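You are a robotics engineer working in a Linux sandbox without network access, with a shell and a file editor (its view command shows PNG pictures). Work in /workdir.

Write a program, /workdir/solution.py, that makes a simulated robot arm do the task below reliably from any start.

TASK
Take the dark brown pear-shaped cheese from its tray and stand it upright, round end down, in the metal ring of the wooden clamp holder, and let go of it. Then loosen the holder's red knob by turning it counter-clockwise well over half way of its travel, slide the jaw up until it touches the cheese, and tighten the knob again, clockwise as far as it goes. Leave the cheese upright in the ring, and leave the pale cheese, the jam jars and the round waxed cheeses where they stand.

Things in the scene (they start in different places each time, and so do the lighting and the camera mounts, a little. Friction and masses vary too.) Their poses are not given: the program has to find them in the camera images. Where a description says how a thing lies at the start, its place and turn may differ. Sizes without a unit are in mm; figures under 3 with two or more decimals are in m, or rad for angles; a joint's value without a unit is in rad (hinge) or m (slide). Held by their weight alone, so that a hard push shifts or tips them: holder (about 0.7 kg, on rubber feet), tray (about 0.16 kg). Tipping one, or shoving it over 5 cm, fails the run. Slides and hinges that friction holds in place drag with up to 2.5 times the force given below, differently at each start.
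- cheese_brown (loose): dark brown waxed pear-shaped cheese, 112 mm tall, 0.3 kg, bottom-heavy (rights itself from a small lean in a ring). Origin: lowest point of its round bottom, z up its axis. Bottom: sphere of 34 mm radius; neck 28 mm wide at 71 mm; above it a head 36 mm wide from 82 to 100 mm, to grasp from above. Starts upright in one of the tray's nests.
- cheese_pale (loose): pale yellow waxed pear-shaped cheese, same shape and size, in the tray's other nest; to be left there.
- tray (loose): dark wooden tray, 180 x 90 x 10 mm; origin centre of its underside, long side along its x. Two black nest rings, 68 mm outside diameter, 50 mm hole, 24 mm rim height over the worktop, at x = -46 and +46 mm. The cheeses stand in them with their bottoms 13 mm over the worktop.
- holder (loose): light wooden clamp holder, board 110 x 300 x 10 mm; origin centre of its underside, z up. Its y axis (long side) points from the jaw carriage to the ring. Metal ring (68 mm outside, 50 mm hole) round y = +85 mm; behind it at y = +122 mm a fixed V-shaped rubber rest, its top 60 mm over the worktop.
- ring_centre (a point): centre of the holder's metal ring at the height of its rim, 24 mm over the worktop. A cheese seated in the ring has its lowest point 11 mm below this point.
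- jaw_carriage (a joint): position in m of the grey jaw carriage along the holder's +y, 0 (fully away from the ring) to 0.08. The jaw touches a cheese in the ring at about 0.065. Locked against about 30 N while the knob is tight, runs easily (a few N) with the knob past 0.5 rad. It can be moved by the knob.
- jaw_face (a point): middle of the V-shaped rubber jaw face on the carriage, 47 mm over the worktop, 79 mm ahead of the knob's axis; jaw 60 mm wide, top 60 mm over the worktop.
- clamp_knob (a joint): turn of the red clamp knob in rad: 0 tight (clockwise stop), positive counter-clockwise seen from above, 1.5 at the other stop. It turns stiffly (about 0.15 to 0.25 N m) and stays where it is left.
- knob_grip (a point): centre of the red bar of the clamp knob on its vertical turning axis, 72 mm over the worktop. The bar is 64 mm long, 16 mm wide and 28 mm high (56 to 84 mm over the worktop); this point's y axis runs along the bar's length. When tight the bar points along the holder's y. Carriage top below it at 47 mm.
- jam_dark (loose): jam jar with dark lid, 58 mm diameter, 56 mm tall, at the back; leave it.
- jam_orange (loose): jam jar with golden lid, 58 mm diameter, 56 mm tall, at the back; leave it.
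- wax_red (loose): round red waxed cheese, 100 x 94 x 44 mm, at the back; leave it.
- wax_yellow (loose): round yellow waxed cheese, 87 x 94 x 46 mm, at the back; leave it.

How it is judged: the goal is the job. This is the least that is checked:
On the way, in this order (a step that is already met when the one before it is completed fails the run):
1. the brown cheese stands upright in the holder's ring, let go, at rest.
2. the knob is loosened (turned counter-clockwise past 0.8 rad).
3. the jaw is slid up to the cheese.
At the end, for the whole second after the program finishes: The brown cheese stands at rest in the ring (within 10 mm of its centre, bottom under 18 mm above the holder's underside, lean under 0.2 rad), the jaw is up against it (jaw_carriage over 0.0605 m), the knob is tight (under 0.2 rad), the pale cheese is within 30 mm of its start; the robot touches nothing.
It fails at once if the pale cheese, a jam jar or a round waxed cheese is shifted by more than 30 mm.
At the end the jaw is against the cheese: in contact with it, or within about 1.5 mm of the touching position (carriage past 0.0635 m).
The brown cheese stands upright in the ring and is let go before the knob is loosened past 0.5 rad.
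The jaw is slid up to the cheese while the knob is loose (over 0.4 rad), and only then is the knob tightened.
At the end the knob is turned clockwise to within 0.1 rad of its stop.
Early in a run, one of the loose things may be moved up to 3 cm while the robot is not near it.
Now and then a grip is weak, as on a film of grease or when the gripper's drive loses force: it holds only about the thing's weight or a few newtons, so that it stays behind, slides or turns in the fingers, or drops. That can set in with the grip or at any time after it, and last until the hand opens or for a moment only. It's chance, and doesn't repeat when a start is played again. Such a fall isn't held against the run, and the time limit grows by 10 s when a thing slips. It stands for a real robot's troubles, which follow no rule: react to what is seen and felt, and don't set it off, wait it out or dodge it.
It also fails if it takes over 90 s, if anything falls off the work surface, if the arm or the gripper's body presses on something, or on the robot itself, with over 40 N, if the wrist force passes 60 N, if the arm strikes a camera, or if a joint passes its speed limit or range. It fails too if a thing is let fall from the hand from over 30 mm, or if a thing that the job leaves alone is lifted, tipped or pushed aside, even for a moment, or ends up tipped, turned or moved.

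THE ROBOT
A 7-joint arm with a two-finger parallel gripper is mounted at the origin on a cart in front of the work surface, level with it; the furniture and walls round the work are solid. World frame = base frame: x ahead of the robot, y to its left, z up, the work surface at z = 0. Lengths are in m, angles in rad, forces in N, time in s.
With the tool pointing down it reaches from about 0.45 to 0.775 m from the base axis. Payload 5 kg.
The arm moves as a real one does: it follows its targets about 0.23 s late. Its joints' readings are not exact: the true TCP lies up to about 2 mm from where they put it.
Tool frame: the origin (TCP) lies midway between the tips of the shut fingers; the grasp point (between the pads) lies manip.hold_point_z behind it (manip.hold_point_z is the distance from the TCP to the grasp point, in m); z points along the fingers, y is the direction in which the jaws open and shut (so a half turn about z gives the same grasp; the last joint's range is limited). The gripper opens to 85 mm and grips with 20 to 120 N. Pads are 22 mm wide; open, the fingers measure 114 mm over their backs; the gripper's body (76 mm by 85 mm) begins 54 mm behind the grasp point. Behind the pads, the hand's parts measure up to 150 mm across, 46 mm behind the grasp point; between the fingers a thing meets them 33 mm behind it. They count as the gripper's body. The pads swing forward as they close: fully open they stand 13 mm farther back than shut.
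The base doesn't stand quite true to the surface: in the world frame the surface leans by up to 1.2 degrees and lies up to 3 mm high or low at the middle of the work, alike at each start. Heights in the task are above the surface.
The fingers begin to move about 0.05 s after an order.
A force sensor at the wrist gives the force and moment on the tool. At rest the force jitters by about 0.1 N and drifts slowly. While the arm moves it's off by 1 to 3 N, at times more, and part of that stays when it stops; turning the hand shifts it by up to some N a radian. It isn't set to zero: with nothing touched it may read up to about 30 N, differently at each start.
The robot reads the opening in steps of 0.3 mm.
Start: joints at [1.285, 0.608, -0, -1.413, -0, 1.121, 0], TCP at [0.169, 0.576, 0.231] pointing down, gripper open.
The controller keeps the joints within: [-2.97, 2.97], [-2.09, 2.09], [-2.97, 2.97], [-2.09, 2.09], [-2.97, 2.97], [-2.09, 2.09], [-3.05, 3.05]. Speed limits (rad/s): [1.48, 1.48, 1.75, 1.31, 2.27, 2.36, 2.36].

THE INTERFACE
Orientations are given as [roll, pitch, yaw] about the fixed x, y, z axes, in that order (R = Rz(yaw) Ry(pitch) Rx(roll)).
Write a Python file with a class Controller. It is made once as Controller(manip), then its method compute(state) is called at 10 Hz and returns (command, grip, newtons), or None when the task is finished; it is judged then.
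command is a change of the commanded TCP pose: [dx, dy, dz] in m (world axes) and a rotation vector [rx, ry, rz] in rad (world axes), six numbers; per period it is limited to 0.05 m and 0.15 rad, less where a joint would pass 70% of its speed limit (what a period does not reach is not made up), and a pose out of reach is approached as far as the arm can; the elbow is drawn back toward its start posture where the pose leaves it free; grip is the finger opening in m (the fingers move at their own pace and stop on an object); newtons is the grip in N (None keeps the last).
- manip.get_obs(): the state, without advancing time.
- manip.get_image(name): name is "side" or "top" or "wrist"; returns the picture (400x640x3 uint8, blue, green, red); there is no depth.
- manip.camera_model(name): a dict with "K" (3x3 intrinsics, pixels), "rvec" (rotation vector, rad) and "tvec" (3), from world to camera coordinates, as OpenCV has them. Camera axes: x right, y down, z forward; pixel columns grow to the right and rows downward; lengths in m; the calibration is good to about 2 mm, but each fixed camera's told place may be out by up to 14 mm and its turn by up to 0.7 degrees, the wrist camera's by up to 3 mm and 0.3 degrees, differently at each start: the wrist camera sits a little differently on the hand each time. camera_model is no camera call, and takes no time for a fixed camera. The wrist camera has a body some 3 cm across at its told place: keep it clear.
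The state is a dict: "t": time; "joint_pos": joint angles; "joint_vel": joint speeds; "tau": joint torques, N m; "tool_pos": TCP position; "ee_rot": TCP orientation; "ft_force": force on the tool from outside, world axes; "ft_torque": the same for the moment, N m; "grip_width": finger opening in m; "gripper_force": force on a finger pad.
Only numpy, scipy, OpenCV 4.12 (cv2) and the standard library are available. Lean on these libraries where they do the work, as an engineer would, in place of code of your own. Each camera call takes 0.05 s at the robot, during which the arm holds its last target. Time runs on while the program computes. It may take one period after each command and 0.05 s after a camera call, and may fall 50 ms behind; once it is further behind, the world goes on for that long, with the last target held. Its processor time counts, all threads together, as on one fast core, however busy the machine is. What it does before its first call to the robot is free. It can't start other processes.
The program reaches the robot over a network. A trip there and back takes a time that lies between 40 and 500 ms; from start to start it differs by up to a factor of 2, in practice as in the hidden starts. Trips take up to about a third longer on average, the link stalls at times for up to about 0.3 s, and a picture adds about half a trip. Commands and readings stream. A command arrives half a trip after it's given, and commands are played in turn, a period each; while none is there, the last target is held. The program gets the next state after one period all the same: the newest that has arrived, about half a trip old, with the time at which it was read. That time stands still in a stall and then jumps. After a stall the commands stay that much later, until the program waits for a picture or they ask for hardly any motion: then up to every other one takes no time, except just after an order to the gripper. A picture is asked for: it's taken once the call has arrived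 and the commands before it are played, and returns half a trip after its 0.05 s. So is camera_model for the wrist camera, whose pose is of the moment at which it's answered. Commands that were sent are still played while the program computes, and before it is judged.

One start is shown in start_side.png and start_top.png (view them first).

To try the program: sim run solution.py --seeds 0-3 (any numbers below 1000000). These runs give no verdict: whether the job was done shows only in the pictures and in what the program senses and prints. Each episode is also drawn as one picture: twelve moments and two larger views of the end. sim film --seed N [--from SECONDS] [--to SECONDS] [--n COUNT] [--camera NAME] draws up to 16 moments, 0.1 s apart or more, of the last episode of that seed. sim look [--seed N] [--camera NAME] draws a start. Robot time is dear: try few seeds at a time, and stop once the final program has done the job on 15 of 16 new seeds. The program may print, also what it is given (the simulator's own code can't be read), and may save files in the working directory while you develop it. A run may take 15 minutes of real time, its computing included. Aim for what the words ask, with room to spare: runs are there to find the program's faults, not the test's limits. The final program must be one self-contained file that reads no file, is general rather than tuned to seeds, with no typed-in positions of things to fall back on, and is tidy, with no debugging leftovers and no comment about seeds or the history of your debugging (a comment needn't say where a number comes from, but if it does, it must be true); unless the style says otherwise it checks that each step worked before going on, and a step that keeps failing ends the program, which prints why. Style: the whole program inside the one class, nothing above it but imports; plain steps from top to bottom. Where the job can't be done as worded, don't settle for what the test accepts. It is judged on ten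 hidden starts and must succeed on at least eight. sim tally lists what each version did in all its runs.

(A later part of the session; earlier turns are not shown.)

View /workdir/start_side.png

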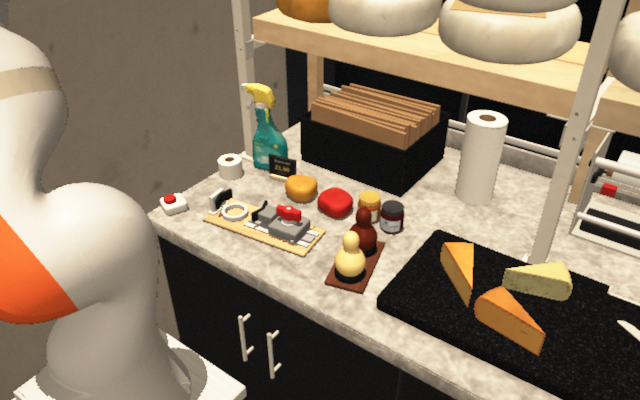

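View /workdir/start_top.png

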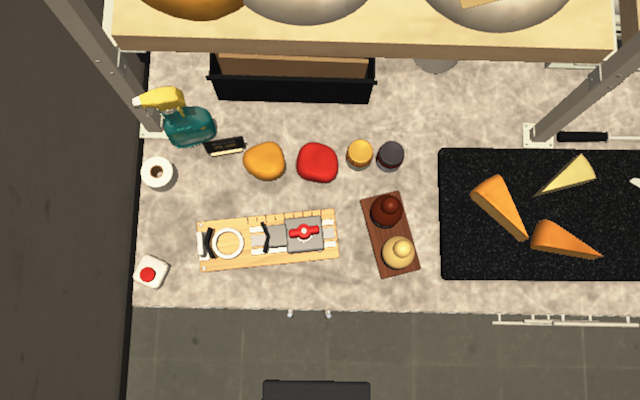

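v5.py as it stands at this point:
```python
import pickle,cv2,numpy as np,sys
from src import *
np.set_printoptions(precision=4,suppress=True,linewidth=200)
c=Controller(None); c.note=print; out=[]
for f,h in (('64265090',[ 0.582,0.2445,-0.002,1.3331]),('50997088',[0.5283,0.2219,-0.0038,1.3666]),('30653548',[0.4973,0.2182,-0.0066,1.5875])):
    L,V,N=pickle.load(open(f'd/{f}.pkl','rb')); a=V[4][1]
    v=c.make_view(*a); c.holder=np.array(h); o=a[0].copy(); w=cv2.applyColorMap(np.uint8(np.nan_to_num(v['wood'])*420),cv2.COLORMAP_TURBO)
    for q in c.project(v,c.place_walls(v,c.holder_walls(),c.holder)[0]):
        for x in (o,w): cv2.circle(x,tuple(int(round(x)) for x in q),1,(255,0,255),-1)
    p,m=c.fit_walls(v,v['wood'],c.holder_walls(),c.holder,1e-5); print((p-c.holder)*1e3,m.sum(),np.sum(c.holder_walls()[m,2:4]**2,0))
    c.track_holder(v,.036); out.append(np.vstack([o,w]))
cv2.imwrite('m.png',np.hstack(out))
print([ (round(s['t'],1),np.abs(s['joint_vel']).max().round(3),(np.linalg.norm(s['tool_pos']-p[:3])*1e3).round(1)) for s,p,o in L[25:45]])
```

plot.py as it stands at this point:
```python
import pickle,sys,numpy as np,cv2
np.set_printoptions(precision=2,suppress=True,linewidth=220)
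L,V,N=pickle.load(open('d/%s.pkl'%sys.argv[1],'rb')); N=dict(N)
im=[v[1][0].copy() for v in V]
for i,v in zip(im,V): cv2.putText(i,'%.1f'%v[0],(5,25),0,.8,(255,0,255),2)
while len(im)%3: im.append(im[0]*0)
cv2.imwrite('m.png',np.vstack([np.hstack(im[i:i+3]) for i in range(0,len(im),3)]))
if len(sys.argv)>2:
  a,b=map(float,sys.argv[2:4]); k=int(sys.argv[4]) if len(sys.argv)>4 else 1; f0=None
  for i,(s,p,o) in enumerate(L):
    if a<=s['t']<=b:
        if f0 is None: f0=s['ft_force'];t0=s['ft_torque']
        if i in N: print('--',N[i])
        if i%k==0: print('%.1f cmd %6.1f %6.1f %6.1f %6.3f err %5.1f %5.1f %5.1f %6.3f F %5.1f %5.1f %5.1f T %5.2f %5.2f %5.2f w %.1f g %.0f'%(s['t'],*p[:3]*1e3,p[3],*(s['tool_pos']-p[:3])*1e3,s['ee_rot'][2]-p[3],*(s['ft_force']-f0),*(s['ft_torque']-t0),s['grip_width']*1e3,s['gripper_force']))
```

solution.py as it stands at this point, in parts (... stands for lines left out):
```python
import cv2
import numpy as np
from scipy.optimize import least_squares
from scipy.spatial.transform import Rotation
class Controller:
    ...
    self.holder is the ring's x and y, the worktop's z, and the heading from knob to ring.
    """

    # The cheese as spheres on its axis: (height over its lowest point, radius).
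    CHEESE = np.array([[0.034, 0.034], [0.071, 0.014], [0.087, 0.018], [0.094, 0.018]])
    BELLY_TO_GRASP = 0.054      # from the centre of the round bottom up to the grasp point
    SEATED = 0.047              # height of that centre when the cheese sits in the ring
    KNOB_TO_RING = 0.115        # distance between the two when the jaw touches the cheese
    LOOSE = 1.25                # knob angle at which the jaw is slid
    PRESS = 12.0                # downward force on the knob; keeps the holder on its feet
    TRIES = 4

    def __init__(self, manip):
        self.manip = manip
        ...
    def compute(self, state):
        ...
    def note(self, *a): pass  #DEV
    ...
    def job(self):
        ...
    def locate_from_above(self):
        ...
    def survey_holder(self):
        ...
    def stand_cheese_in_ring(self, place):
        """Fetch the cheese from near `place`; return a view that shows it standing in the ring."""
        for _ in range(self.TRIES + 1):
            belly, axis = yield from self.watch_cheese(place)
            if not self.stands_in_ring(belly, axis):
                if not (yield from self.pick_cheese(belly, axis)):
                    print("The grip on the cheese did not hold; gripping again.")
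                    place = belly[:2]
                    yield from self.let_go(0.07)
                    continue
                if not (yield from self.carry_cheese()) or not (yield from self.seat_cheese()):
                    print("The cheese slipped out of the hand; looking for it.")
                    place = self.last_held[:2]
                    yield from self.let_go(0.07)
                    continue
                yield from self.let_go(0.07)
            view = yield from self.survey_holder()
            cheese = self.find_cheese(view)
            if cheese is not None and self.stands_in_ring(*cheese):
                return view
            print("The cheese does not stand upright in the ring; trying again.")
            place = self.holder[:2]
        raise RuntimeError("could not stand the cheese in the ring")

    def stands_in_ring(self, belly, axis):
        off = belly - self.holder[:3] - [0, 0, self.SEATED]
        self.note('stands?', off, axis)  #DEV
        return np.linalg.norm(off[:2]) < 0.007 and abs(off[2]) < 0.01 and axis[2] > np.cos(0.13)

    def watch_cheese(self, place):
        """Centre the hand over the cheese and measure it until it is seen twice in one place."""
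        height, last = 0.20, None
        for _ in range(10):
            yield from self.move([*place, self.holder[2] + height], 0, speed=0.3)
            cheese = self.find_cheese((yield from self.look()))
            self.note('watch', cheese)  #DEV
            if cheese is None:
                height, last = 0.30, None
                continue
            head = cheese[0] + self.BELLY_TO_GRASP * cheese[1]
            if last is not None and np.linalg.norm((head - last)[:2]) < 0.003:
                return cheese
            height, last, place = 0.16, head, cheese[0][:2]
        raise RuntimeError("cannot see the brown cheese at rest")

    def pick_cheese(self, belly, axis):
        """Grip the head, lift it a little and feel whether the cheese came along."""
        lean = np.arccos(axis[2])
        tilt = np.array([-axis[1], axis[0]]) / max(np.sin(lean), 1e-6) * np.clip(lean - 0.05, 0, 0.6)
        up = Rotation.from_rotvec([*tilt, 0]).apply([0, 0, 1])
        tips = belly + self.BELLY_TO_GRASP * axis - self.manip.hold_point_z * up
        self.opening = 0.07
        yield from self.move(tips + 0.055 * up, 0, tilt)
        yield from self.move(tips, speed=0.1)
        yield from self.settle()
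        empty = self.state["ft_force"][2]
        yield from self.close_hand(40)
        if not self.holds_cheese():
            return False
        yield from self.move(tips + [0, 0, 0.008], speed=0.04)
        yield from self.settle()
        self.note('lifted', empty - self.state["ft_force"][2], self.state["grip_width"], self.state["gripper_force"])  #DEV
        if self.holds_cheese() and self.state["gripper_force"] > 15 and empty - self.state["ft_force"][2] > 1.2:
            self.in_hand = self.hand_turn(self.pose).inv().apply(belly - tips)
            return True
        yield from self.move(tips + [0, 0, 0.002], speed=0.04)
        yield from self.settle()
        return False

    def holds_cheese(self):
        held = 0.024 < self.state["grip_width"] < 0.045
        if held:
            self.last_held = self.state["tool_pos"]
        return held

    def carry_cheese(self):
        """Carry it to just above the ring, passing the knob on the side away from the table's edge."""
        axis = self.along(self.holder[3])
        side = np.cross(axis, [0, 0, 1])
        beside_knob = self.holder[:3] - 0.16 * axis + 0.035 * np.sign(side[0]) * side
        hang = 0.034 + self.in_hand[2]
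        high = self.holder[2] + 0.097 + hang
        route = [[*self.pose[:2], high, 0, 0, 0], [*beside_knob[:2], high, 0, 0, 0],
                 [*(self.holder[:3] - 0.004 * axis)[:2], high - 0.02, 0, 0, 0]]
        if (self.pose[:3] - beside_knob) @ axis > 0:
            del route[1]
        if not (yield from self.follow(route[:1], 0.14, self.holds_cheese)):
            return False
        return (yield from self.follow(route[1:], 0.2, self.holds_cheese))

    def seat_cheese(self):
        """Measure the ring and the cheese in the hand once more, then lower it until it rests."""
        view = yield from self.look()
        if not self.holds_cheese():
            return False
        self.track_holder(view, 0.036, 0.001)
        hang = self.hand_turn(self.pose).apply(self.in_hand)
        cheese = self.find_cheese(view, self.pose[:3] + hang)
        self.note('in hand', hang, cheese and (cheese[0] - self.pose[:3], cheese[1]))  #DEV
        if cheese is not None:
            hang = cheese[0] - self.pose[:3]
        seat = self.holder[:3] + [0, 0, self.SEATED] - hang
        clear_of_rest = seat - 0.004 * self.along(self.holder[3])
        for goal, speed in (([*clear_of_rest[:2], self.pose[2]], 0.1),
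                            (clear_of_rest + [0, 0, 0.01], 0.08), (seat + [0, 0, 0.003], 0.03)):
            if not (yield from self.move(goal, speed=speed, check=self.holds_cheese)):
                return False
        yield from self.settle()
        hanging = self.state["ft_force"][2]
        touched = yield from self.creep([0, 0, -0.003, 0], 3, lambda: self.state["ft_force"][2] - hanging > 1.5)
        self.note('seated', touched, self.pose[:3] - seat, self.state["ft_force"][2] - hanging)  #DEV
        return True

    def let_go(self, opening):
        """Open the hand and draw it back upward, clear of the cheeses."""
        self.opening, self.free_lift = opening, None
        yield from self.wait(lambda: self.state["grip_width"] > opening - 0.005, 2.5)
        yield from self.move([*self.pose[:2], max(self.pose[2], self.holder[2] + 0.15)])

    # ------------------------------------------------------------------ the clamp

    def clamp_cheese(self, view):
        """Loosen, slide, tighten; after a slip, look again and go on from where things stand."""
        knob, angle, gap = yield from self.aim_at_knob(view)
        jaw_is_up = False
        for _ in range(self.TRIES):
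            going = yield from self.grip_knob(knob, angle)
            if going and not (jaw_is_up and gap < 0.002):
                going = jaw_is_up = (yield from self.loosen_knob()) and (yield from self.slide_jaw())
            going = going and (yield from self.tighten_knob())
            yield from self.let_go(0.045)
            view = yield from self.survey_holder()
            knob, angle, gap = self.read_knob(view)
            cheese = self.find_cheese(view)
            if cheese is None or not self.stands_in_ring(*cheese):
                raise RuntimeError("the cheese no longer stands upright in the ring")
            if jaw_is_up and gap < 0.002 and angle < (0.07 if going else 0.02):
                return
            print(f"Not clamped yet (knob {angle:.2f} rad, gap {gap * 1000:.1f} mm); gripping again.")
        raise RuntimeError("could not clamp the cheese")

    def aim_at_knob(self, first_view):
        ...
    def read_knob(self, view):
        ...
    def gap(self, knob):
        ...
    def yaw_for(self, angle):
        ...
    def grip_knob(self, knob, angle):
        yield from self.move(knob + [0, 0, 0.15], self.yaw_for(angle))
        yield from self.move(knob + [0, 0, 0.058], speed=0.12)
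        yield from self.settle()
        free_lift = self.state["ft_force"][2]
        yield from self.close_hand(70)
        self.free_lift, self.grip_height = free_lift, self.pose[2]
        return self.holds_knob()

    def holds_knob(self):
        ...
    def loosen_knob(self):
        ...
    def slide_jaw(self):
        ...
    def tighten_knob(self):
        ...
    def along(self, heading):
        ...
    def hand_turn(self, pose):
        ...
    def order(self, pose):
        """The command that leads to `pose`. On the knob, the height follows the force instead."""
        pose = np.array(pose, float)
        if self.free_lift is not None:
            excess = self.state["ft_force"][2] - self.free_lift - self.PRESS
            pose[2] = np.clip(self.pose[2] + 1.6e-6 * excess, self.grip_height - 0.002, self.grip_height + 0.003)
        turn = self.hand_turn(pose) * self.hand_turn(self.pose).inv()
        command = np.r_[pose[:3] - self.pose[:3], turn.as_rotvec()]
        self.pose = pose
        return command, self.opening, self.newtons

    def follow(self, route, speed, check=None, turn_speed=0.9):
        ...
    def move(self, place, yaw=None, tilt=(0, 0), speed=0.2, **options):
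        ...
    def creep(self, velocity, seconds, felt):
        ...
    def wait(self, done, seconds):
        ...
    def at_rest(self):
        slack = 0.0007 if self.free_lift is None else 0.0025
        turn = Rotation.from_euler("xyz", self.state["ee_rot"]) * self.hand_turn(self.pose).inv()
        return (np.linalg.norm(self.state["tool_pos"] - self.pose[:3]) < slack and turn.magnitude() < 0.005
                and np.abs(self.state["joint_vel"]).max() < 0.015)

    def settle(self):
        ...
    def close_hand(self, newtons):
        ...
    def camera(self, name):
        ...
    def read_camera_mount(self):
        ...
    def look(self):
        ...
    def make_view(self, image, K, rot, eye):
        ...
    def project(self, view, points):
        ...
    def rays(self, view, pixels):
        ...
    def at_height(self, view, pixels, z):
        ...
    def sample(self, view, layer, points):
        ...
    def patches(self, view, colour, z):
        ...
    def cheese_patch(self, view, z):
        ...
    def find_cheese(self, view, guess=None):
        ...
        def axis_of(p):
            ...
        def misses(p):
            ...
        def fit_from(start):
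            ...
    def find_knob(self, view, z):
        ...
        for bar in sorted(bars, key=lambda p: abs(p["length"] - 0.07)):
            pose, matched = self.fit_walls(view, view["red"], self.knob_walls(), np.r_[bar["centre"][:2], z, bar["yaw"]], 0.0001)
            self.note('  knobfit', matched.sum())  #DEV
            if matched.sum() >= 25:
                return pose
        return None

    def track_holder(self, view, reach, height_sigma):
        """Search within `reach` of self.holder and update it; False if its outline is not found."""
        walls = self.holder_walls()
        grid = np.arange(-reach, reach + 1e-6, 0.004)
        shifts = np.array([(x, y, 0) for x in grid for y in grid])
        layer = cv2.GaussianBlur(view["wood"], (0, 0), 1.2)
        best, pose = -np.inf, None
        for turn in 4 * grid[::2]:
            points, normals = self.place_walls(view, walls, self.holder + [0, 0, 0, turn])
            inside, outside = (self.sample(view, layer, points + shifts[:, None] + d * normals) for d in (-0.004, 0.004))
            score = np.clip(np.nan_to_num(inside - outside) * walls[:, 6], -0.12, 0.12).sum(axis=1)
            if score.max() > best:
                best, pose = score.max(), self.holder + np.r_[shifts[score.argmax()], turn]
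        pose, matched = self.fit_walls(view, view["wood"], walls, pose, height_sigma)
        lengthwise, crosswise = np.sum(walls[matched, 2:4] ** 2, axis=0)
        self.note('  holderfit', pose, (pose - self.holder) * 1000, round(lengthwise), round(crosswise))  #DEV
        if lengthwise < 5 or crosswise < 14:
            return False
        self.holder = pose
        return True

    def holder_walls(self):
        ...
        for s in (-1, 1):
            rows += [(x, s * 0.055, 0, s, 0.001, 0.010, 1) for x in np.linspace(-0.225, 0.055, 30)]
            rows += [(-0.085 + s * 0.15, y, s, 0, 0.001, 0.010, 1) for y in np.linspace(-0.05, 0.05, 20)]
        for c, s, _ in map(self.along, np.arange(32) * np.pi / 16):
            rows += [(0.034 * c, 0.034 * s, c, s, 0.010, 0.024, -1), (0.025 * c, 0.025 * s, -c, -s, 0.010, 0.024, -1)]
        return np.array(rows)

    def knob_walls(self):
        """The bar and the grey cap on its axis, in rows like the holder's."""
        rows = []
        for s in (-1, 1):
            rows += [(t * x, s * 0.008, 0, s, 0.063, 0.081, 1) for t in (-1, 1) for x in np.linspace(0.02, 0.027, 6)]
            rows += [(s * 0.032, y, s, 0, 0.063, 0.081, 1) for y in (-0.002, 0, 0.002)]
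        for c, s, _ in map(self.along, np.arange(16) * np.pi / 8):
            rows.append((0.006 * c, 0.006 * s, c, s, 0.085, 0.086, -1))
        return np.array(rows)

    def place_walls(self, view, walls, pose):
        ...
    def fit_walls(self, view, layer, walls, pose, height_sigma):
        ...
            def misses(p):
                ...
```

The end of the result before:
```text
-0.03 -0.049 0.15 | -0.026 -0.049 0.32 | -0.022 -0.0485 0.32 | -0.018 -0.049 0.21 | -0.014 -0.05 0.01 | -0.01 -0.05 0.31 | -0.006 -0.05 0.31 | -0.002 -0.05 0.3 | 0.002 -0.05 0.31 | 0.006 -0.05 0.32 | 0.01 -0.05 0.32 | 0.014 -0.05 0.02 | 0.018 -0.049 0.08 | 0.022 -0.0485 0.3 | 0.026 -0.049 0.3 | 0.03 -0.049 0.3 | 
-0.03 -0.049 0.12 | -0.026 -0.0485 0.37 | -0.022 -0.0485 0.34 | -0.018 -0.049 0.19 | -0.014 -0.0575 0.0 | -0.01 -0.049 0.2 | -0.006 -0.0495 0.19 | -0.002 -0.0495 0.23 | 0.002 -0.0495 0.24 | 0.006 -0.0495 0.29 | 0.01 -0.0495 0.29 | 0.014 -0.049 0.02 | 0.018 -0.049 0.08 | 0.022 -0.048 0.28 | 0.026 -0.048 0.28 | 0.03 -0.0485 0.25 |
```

```bash
cd /workdir; python3 - <<'E'
s=open('src.py').read()
a=s.index('    def track_holder'); b=s.index('    def knob_walls')
s=s[:a]+'''    def track_holder(self, view, reach, height_slack=1e-5):
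        """Search within `reach` of self.holder and update it; False if its outline is not found."""
        walls = self.holder_walls()
        grid = np.arange(-reach, reach + 1e-6, 0.004)
        shifts = np.array([(x, y, 0) for x in grid for y in grid])
        layer = cv2.GaussianBlur(view["wood"], (0, 0), 1.2)
        scores, poses = [], []
        for turn in 4 * grid[::2]:
            points, normals = self.place_walls(view, walls, self.holder + [0, 0, 0, turn])
            inside, outside = (self.sample(view, layer, points + shifts[:, None] + d * normals) for d in (-0.003, 0.003))
            scores += list(np.clip(np.nan_to_num(inside - outside) * walls[:, 6], -0.12, 0.12).sum(axis=1))
            poses += list(self.holder + np.c_[shifts, np.full(len(shifts), turn)])
        starts = [self.holder]
        for i in np.argsort(scores)[::-1][:20]:
            if len(starts) < 4 and all(np.linalg.norm((poses[i] - s) * [1, 1, 1, 0.1]) > 0.005 for s in starts):
                starts.append(poses[i])
        fits = [self.fit_walls(view, view["wood"], walls, start, height_slack) for start in starts]
        pose, matched = max(fits, key=lambda fit: fit[1].sum())
        lengthwise, crosswise = np.sum(walls[matched, 2:4] ** 2, axis=0)
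        self.note('  holderfit', pose, (pose - self.holder) * 1000, round(lengthwise), round(crosswise), [int(f[1].sum()) for f in fits])  #DEV
        if lengthwise < 12 or crosswise < 18:
            return False
        self.holder = pose
        return True

    def holder_walls(self):
        """Board, rail ends and ring as rows (x, y, normal x, normal y, z low, z high, contrast).

        The origin is the ring's centre, and x points from the knob to the ring.
        """
        rows = []
        for s in (-1, 1):
            rows += [(x, s * 0.055, 0, s, 0.001, 0.010, 1) for x in np.linspace(-0.225, 0.055, 30)]
            rows += [(-0.235, s * y, -1, 0, 0.001, 0.010, 1) for y in np.linspace(0.003, 0.05, 10)]
            rows += [(0.065, s * y, 1, 0, 0.001, 0.010, 1) for y in np.linspace(0.036, 0.05, 4)]
            rows += [(-0.0495, s * y, 1, 0, 0.010, 0.013, -1) for y in (0.003, 0.008, 0.022, 0.027)]
        for c, s, _ in map(self.along, np.arange(32) * np.pi / 16):
            rows += [(0.034 * c, 0.034 * s, c, s, 0.010, 0.024, -1), (0.025 * c, 0.025 * s, -c, -s, 0.010, 0.024, -1)]
        return np.array(rows)

'''+s[b:]
s=s.replace("wood = np.minimum(raw_sat, 0.6) * (val > 45)","wood = np.minimum(raw_sat, 0.6)").replace("dilate(red | brownish,","dilate(red | brownish | (val < 35),")
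s=s.replace("""        return (np.linalg.norm(self.state["tool_pos"] - self.pose[:3]) < slack and turn.magnitude() < 0.005
                and np.abs(self.state["joint_vel"]).max() < 0.015)""","""        return np.linalg.norm(self.state["tool_pos"] - self.pose[:3]) < slack and turn.magnitude() < 0.004""")
s=s.replace("knob + [0, 0, 0.058]","knob + [0, 0, 0.064]").replace("self.grip_height - 0.002","self.grip_height - 0.0015")
s=s.replace("seat + [0, 0, 0.003], 0.03","seat + [0, 0, 0.0045], 0.03").replace("clear_of_rest + [0, 0, 0.01]","clear_of_rest + [0, 0, 0.012]").replace("[0, 0, -0.003, 0], 3,","[0, 0, -0.0025, 0], 3,").replace("close_hand(40)","close_hand(30)")
open('src.py','w').write(s)
E
cat > v5.py <<'E'
import pickle,cv2,numpy as np,sys,time
from src import *
np.set_printoptions(precision=4,suppress=True,linewidth=200)
c=Controller(None); rng=np.random.default_rng(0)
for f,h in (('64265090',[ 0.582,0.2445,-0.002,1.3331]),('50997088',[0.5283,0.2219,-0.0038,1.3666]),('30653548',[0.4973,0.2182,-0.0066,1.5875])):
    L,V,N=pickle.load(open(f'd/{f}.pkl','rb')); v=c.make_view(*V[4][1]); E=[]
    for k in range(20):
        a=rng.uniform(0,7); c.holder=np.array(h)+np.r_[.03*rng.uniform()**.5*c.along(a),rng.uniform(-.1,.1)]
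        t=time.time(); ok=c.track_holder(v,.036); E.append(np.linalg.norm((c.holder-h)[:2])*1e3 if ok else -1)
    print(np.round(E,1),time.time()-t)
E
OMP_NUM_THREADS=1 python3 v5.py
cat > drop.py <<'E'

_B2=Controller
class Controller(_B2):
    DROPS=[DROPLIST]
    _hold=0
    def carry_cheese(s):
        s._carry=True
        r=yield from super().carry_cheese()
        s._carry=False
        return r
    _carry=False
    def compute(s,st):
        r=super().compute(st)
        if r is not None and s._carry and s.DROPS and (s.holder[:3]-s.pose[:3])@s.along(s.holder[3])<s.DROPS[0] and s.pose[2]>.14:
            s.DROPS.pop(0); s._hold=4; s.note('TEST DROP',s.pose)
        if s._hold and r is not None:
            s._hold-=1; r=(r[0],0.045,r[2])
        return r
E
(cat src.py wrap.py; sed 's/DROPLIST/0.17/' drop.py) > dev.py; sim run dev.py --seeds 4
```

```text
[1.2 1.2 1.2 1.2 1.2 1.2 1.2 1.2 1.2 1.2 1.2 1.2 1.2 1.2 1.2 1.2 1.2 1.2 1.2 1.2] 0.1849825382232666
[0.6 0.6 0.6 0.6 0.6 0.6 0.6 0.6 0.6 0.6 0.6 0.6 0.6 0.6 0.6 0.6 0.6 0.6 0.7 0.6] 0.1353297233581543
[0.9 0.9 0.9 0.9 0.9 0.9 0.9 0.9 0.9 0.9 0.9 0.9 0.9 0.9 0.9 0.9 0.9 0.9 0.9 0.9] 0.14780616760253906
seed 4: ran (22.87 s, 1.18 s of it while the program computed)
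  peaks (forces smoothed over 0.04 s; joint_speed as a share of its limit): {'wrist_N': 3.51, 'joint_speed': 0.45}
  printed:
    0.0   knobfit 43
    3.1   knobfit 45
    3.1   holderfit [ 0.4793  0.227  -0.0061  1.5877] [  0.8662  -7.0438  -6.1063 -14.8555] 66 89 [154, 154, 154, 155]
    5.3   cheesefit [0.1901]
    5.3 watch (array([ 0.5675, -0.1051,  0.0393]), array([-0.0023, -0.0171,  0.9999]))
    6.6   cheesefit [0.1752]
    6.6 watch (array([ 0.5679, -0.1052,  0.04  ]), array([-0.0059, -0.0166,  0.9998]))
    6.6 stands? [ 0.0886 -0.3322 -0.0009] [-0.0059 -0.0166  0.9998]
    10.0 lifted 2.2435338562615437 0.034846 30.114668322494254
    11.7 TEST DROP [0.5198 0.0581 0.1602 0.     0.     0.    ]
    The cheese slipped out of the hand; looking for it.
    14.8 watch None
    16.3   cheesefit [1.36   1.36   1.36   1.4167 1.36  ]
    16.3 watch None
    16.9   cheesefit [1.3404 1.3404 1.3404 2.0604 1.3404]
    16.9 watch None
    17.5   cheesefit [1.3497 1.3497 1.3497 2.092  1.3497]
    17.5 watch None
    18.2   cheesefit [1.3641 1.3641 1.3641 1.2756 1.6828]
    18.2 watch None
    18.9   cheesefit [1.3408 1.3408 1.3408 1.4245 1.3408]
    18.9 watch None
    19.5   cheesefit [1.3655 1.359  1.3655 1.4546 1.6676]
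    19.5 watch None
    20.1   cheesefit [1.381  2.0498 1.381  1.4603 1.6923]
    20.1 watch None
    20.8   cheesefit [1.3694 2.0516 1.3694 1.4303 1.688 ]
    20.8 watch None
    21.4   cheesefit [1.3694 2.0523 1.3694 1.4303 1.6887]
    21.4 watch None
    Stopped: cannot see the brown cheese at rest
    log 31735424
seed 4 drawn, picture: /workdir/pics/film_7_4.png
1 run
```

```bash
cd /workdir; python3 plot.py 31735424; sim film --seed 4 --from 11.6 --to 14.6 --n 12 --camera side
```

View /workdir/m.png

```text
picture: /workdir/pics/part_0_4.png
```

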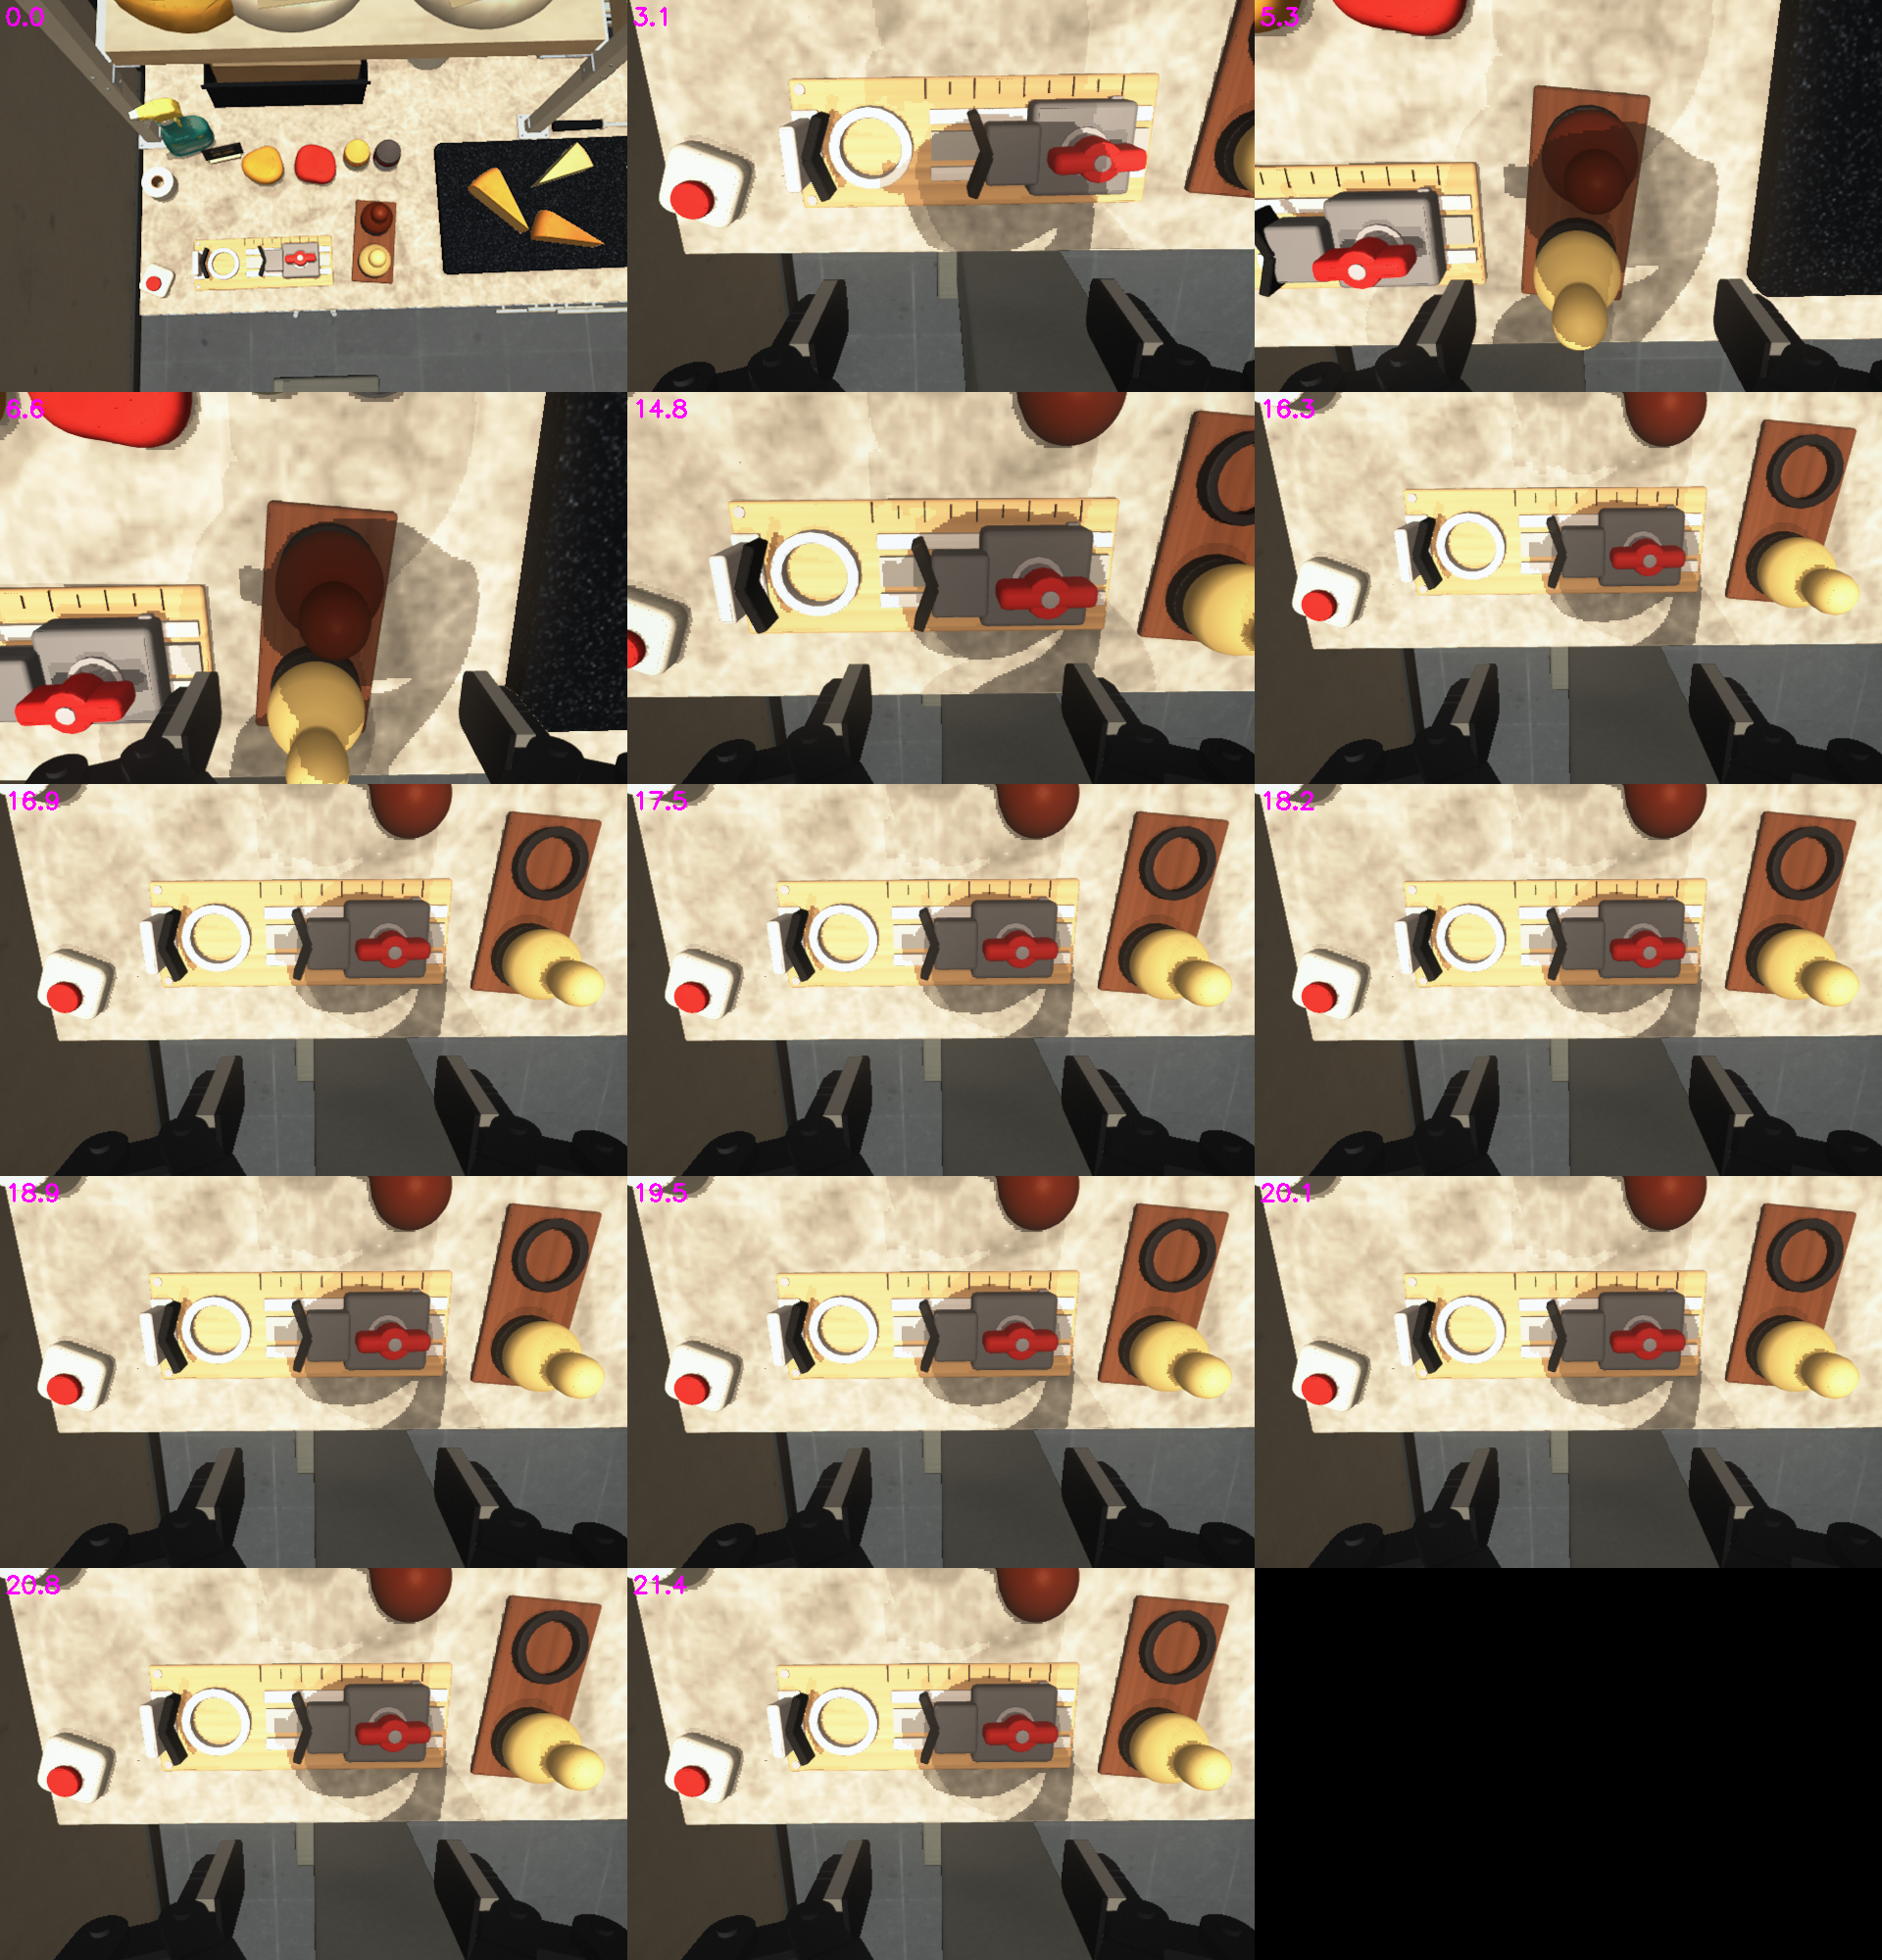

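View /workdir/pics/part_0_4.png

View /workdir/pics/film_7_4.png

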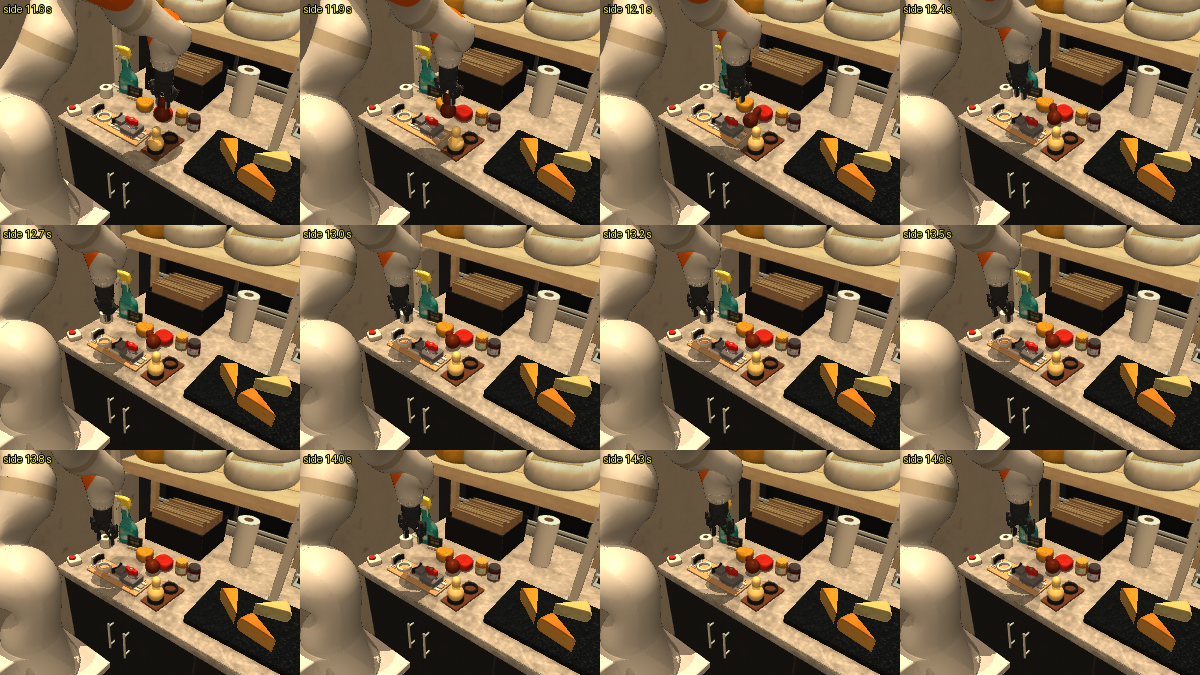

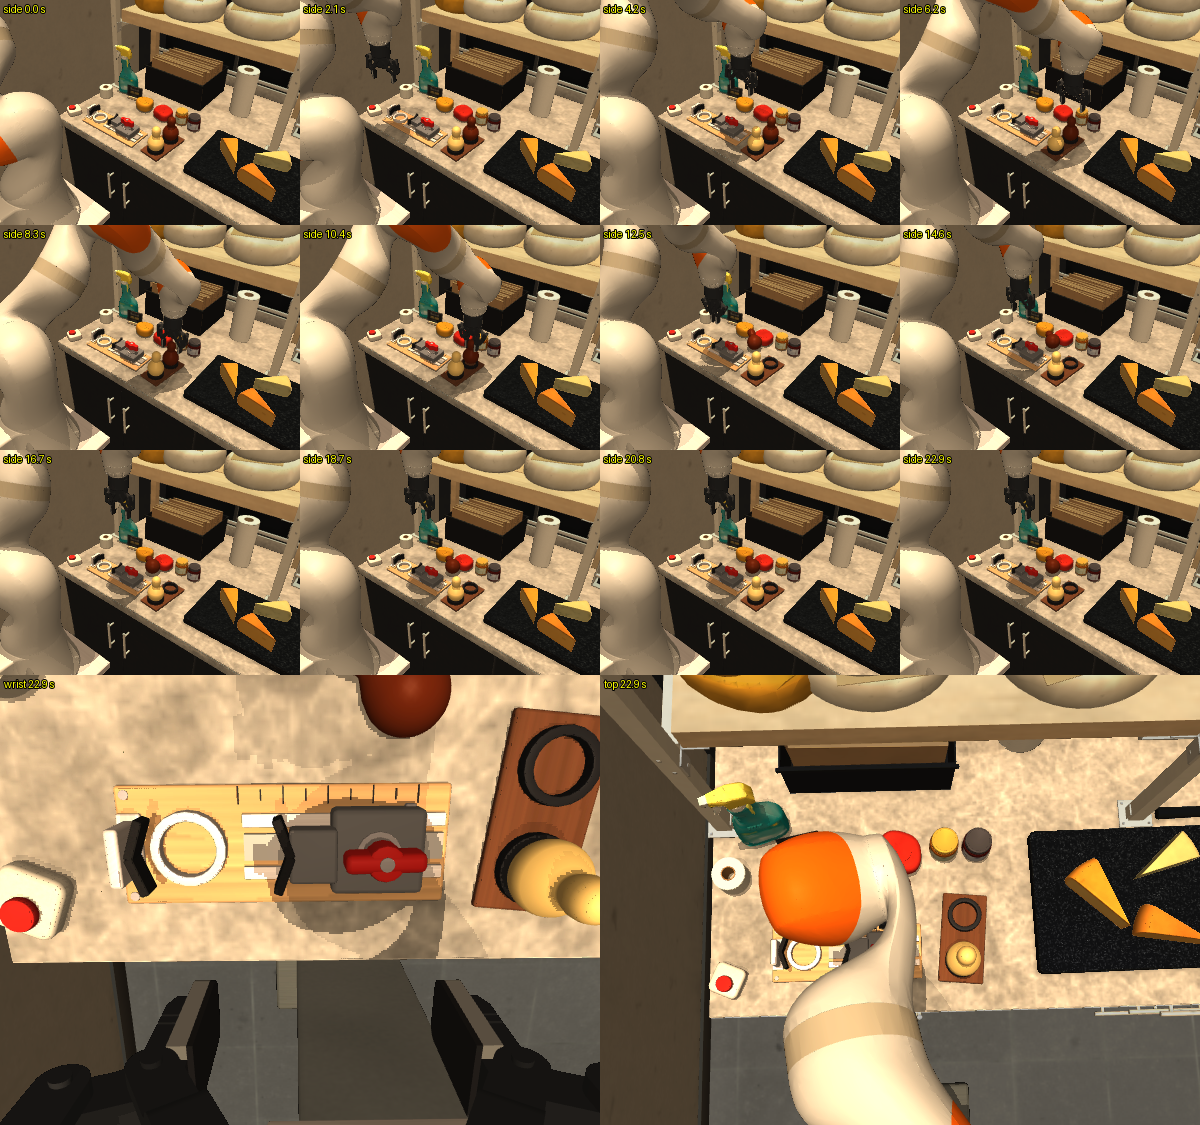

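```bash
cd /workdir; python3 - <<'E'
import pickle,cv2,numpy as np
D,L=pickle.load(open('d/p1.pkl','rb'))
out=[]
for n,im,c,st in D[:2]:
    o=cv2.resize(im,None,fx=1.5,fy=1.5)
    for x,z,col in ((.76,.40,(255,0,0)),(.76,.36,(255,0,0)),(.80,.40,(0,160,0)),(.80,.45,(0,0,255))):
        p=cv2.projectPoints(np.array([[x,.4,z],[x,-.45,z]]),np.array(c['rvec']),np.array(c['tvec']),np.array(c['K']),None)[0][:,0]*1.5
        cv2.line(o,tuple(p[0].astype(int)),tuple(p[1].astype(int)),col,1)
    out.append(o)
cv2.imwrite('m.png',np.hstack(out))
E
```

View /workdir/m.png

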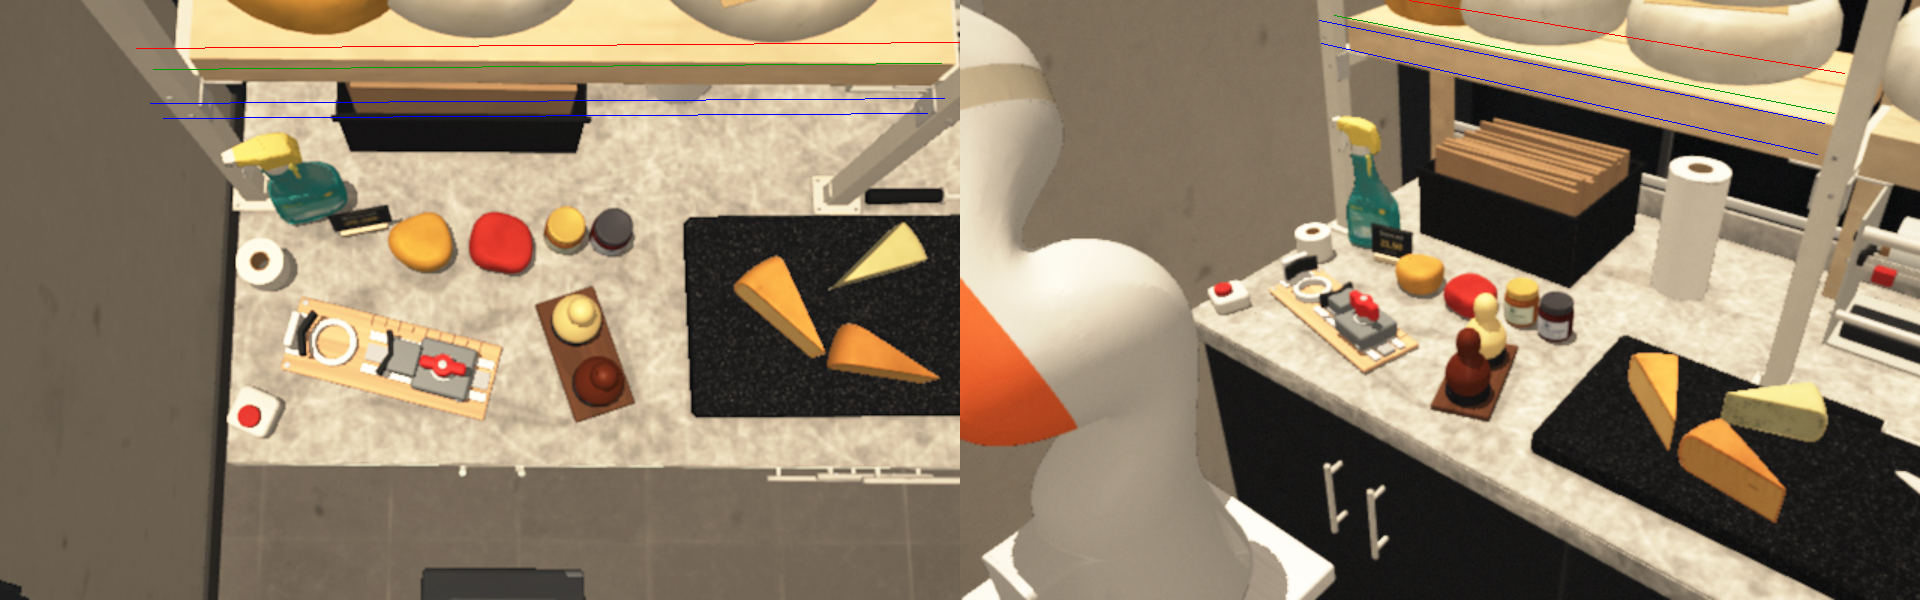

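```bash
cd /workdir; python3 - <<'E'
s=open('src.py').read()
a=s.index('    def watch_cheese'); b=s.index('    def carry_cheese')
s=s[:a]+'''    def watch_cheese(self, place):
        """Centre the hand over the cheese and measure it until it is seen twice in one place."""
        search = [(0.62, place[1]), (0.62, 0.2), (0.62, -0.2), (0.5, 0.1)]
        height, last = 0.2, None
        for _ in range(12):
            x = np.clip(place[0], 0.46, self.SHELF_LIMIT - 0.05)
            yield from self.move([x, np.clip(place[1], -0.33, 0.3), self.holder[2] + height], 0, speed=0.3)
            view = yield from self.look()
            cheese, patch = self.find_cheese(view), self.cheese_patch(view, self.holder[2])
            self.note('watch', cheese)  #DEV
            if cheese is not None:
                head = cheese[0] + self.BELLY_TO_GRASP * cheese[1]
                if last is not None and np.linalg.norm((head - last)[:2]) < 0.003:
                    return cheese
                height, last, place = 0.17, head, cheese[0]
            elif patch is not None:
                height, last, place = 0.22, None, patch["centre"]
            elif search:
                height, last, place = 0.28, None, search.pop(0)
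        raise RuntimeError("cannot see the brown cheese at rest")

    def pick_cheese(self, belly, axis):
        """Grip the head, lift it a little and feel whether the cheese came along."""
        lean = np.arccos(axis[2])
        tilt = np.array([-axis[1], axis[0]]) / max(np.sin(lean), 1e-6) * np.clip(lean - 0.05, 0, 0.5)
        up = Rotation.from_rotvec([*tilt, 0]).apply([0, 0, 1])
        tips = belly + self.BELLY_TO_GRASP * axis - self.manip.hold_point_z * up
        if tips[0] + 0.2 * max(up[0], 0) > self.SHELF_LIMIT or lean > 1.1:
            raise RuntimeError("the cheese lies where the hand cannot take it by the head")
        self.opening = 0.06
        yield from self.move(tips + 0.055 * up, 0, tilt)
        yield from self.move(tips, speed=0.1)
        yield from self.settle()
        empty = self.state["ft_force"][2]
        yield from self.close_hand(20)
        if not 0.028 < self.state["grip_width"] < 0.042:
            return False
        # Should the cheese slip out, the fingers must not shut above it on the way down.
        self.opening = self.state["grip_width"] - 0.003
        yield from self.move(tips + [0, 0, 0.008], speed=0.04)
        yield from self.settle()
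        weight = empty - self.state["ft_force"][2]
        self.note('lifted', weight, self.state["grip_width"], self.state["gripper_force"])  #DEV
        if self.holds_cheese() and self.state["gripper_force"] > 10 and weight > 1:
            self.in_hand = self.hand_turn(self.pose).inv().apply(belly - tips)
            return True
        yield from self.move(tips + [0, 0, 0.002], speed=0.04)
        yield from self.settle()
        return False

    def holds_cheese(self):
        held = self.state["grip_width"] > self.opening + 0.0008 or self.state["gripper_force"] > 2
        if held:
            self.last_held = self.state["tool_pos"]
        return held

'''+s[b:]
a=s.index('        for goal, speed in'); b=s.index('    def let_go')
s=s[:a]+'''        hanging = self.state["ft_force"][2]

        def hangs_free(margin=6):
            return self.holds_cheese() and self.state["ft_force"][2] - hanging < margin

        for goal, speed in (([*clear_of_rest[:2], self.pose[2]], 0.1),
                            (clear_of_rest + [0, 0, 0.012], 0.07), (seat + [0, 0, 0.0045], 0.03)):
            if not (yield from self.move(goal, speed=speed, check=hangs_free)):
                return self.holds_cheese()
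        yield from self.settle()
        touched = yield from self.creep([0, 0, -0.0025, 0], 3, lambda: not hangs_free(1.8))
        self.note('seated', touched, self.pose[:3] - seat, self.state["ft_force"][2] - hanging)  #DEV
        return True

'''+s[b:]
s=s.replace("    TRIES = 4\n","    SHELF_LIMIT = 0.71          # farther ahead than this the hand would meet the shelf\n    TRIES = 4\n")
s=s.replace("KNOB_TO_RING = 0.115 ","KNOB_TO_RING = 0.1155").replace("0.07 if going else 0.02","0.05 if going else 0.02").replace("let_go(0.07)","let_go(0.06)")
open('src.py','w').write(s)
E
(cat src.py wrap.py; sed 's/DROPLIST/0.12/' drop.py) > dev.py; sim run dev.py --seeds 4-5 | grep -v -E "knobfit|cheesefit"
```

```text
seed 4: ran (26.35 s, 0.43 s of it while the program computed)
  peaks (forces smoothed over 0.04 s; joint_speed as a share of its limit): {'wrist_N': 3.49, 'joint_speed': 0.63}
  printed:
    3.1   holderfit [ 0.4793  0.227  -0.0061  1.5877] [  0.8662  -7.0438  -6.1063 -14.8555] 66 89 [154, 154, 154, 155]
    5.3 watch (array([ 0.5674, -0.1051,  0.0387]), array([-0.0053, -0.0143,  0.9999]))
    6.6 watch (array([ 0.5679, -0.1052,  0.0403]), array([-0.0039, -0.0156,  0.9999]))
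    6.6 stands? [ 0.0886 -0.3322 -0.0005] [-0.0039 -0.0156  0.9999]
    10.0 lifted 2.4979670634859428 0.035112000000000004 20.221657779766247
    11.9 TEST DROP [0.507  0.1091 0.1548 0.     0.     0.    ]
    The cheese slipped out of the hand; looking for it.
    14.6 watch None
    16.2 retake
    17.2 retake
    18.1 retake
    18.1 watch (array([0.6628, 0.1665, 0.4161]), array([ 0.7248, -0.6887, -0.0198]))
    19.7 retake
    20.6 retake
    21.5 retake
    21.5 watch (array([0.6311, 0.0952, 0.0261]), array([ 0.1239,  0.976 , -0.1788]))
    23.0 retake
    23.9 retake
    24.9 retake
    24.9 watch (array([0.6311, 0.0963, 0.0254]), array([ 0.1253,  0.9754, -0.1812]))
    24.9 stands? [ 0.1518 -0.1308 -0.0155] [ 0.1253  0.9754 -0.1812]
    Stopped: the cheese lies where the hand cannot take it by the head
    log 43265648
seed 5: ran (31.1 s, 1.55 s of it while the program computed)
  peaks (forces smoothed over 0.04 s; joint_speed as a share of its limit): {'wrist_N': 3.85, 'joint_speed': 0.47}
  printed:
    3.2   holderfit [ 0.5215  0.2053 -0.0053  1.6711] [ 13.4167   1.3582  -5.3017 -88.0968] 67 91 [158, 159, 159, 159]
    5.3 watch (array([ 0.4419, -0.1289,  0.04  ]), array([-0.0044, -0.0125,  0.9999]))
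    6.5 watch (array([ 0.4421, -0.1289,  0.0398]), array([-0.0104, -0.0129,  0.9999]))
    6.5 stands? [-0.0794 -0.3343 -0.0019] [-0.0104 -0.0129  0.9999]
    9.7 lifted 2.83571115276162 0.035112000000000004 20.258006053045392
    11.8 TEST DROP [0.5569 0.0959 0.1549 0.     0.     0.    ]
    The cheese slipped out of the hand; looking for it.
    14.3 watch (array([0.6408, 0.0762, 0.026 ]), array([-0.0146,  0.1429,  0.9896]))
    15.9 watch (array([0.7407, 0.1044, 0.2853]), array([-0.1035, -0.7352, -0.6699]))
    17.2 watch (array([0.6395, 0.0771, 0.0269]), array([0.8346, 0.3013, 0.4611]))
    18.6 watch (array([0.7394, 0.1054, 0.2853]), array([-0.1096, -0.7371, -0.6669]))
    20.0 watch (array([0.6395, 0.0772, 0.0269]), array([0.8351, 0.2993, 0.4616]))
    21.3 watch (array([0.7391, 0.1057, 0.2853]), array([-0.1121, -0.7371, -0.6664]))
    22.7 watch (array([0.6395, 0.0771, 0.0269]), array([0.8355, 0.3007, 0.4599]))
    24.1 watch (array([0.7391, 0.1055, 0.2853]), array([-0.11  , -0.737 , -0.6669]))
    25.4 watch (array([0.6395, 0.077 , 0.0268]), array([0.8355, 0.301 , 0.4597]))
    26.9 watch (array([0.7393, 0.1053, 0.2853]), array([-0.1097, -0.737 , -0.6669]))
    28.2 watch (array([0.6395, 0.0771, 0.0268]), array([0.8347, 0.2994, 0.4622]))
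    29.6 watch (array([0.7393, 0.1054, 0.2853]), array([-0.1092, -0.7372, -0.6668]))
    Stopped: cannot see the brown cheese at rest
    log 67867240
seed 4 drawn, picture: /workdir/pics/film_9_4.png
seed 5 drawn, picture: /workdir/pics/film_9_5.png
2 run
```

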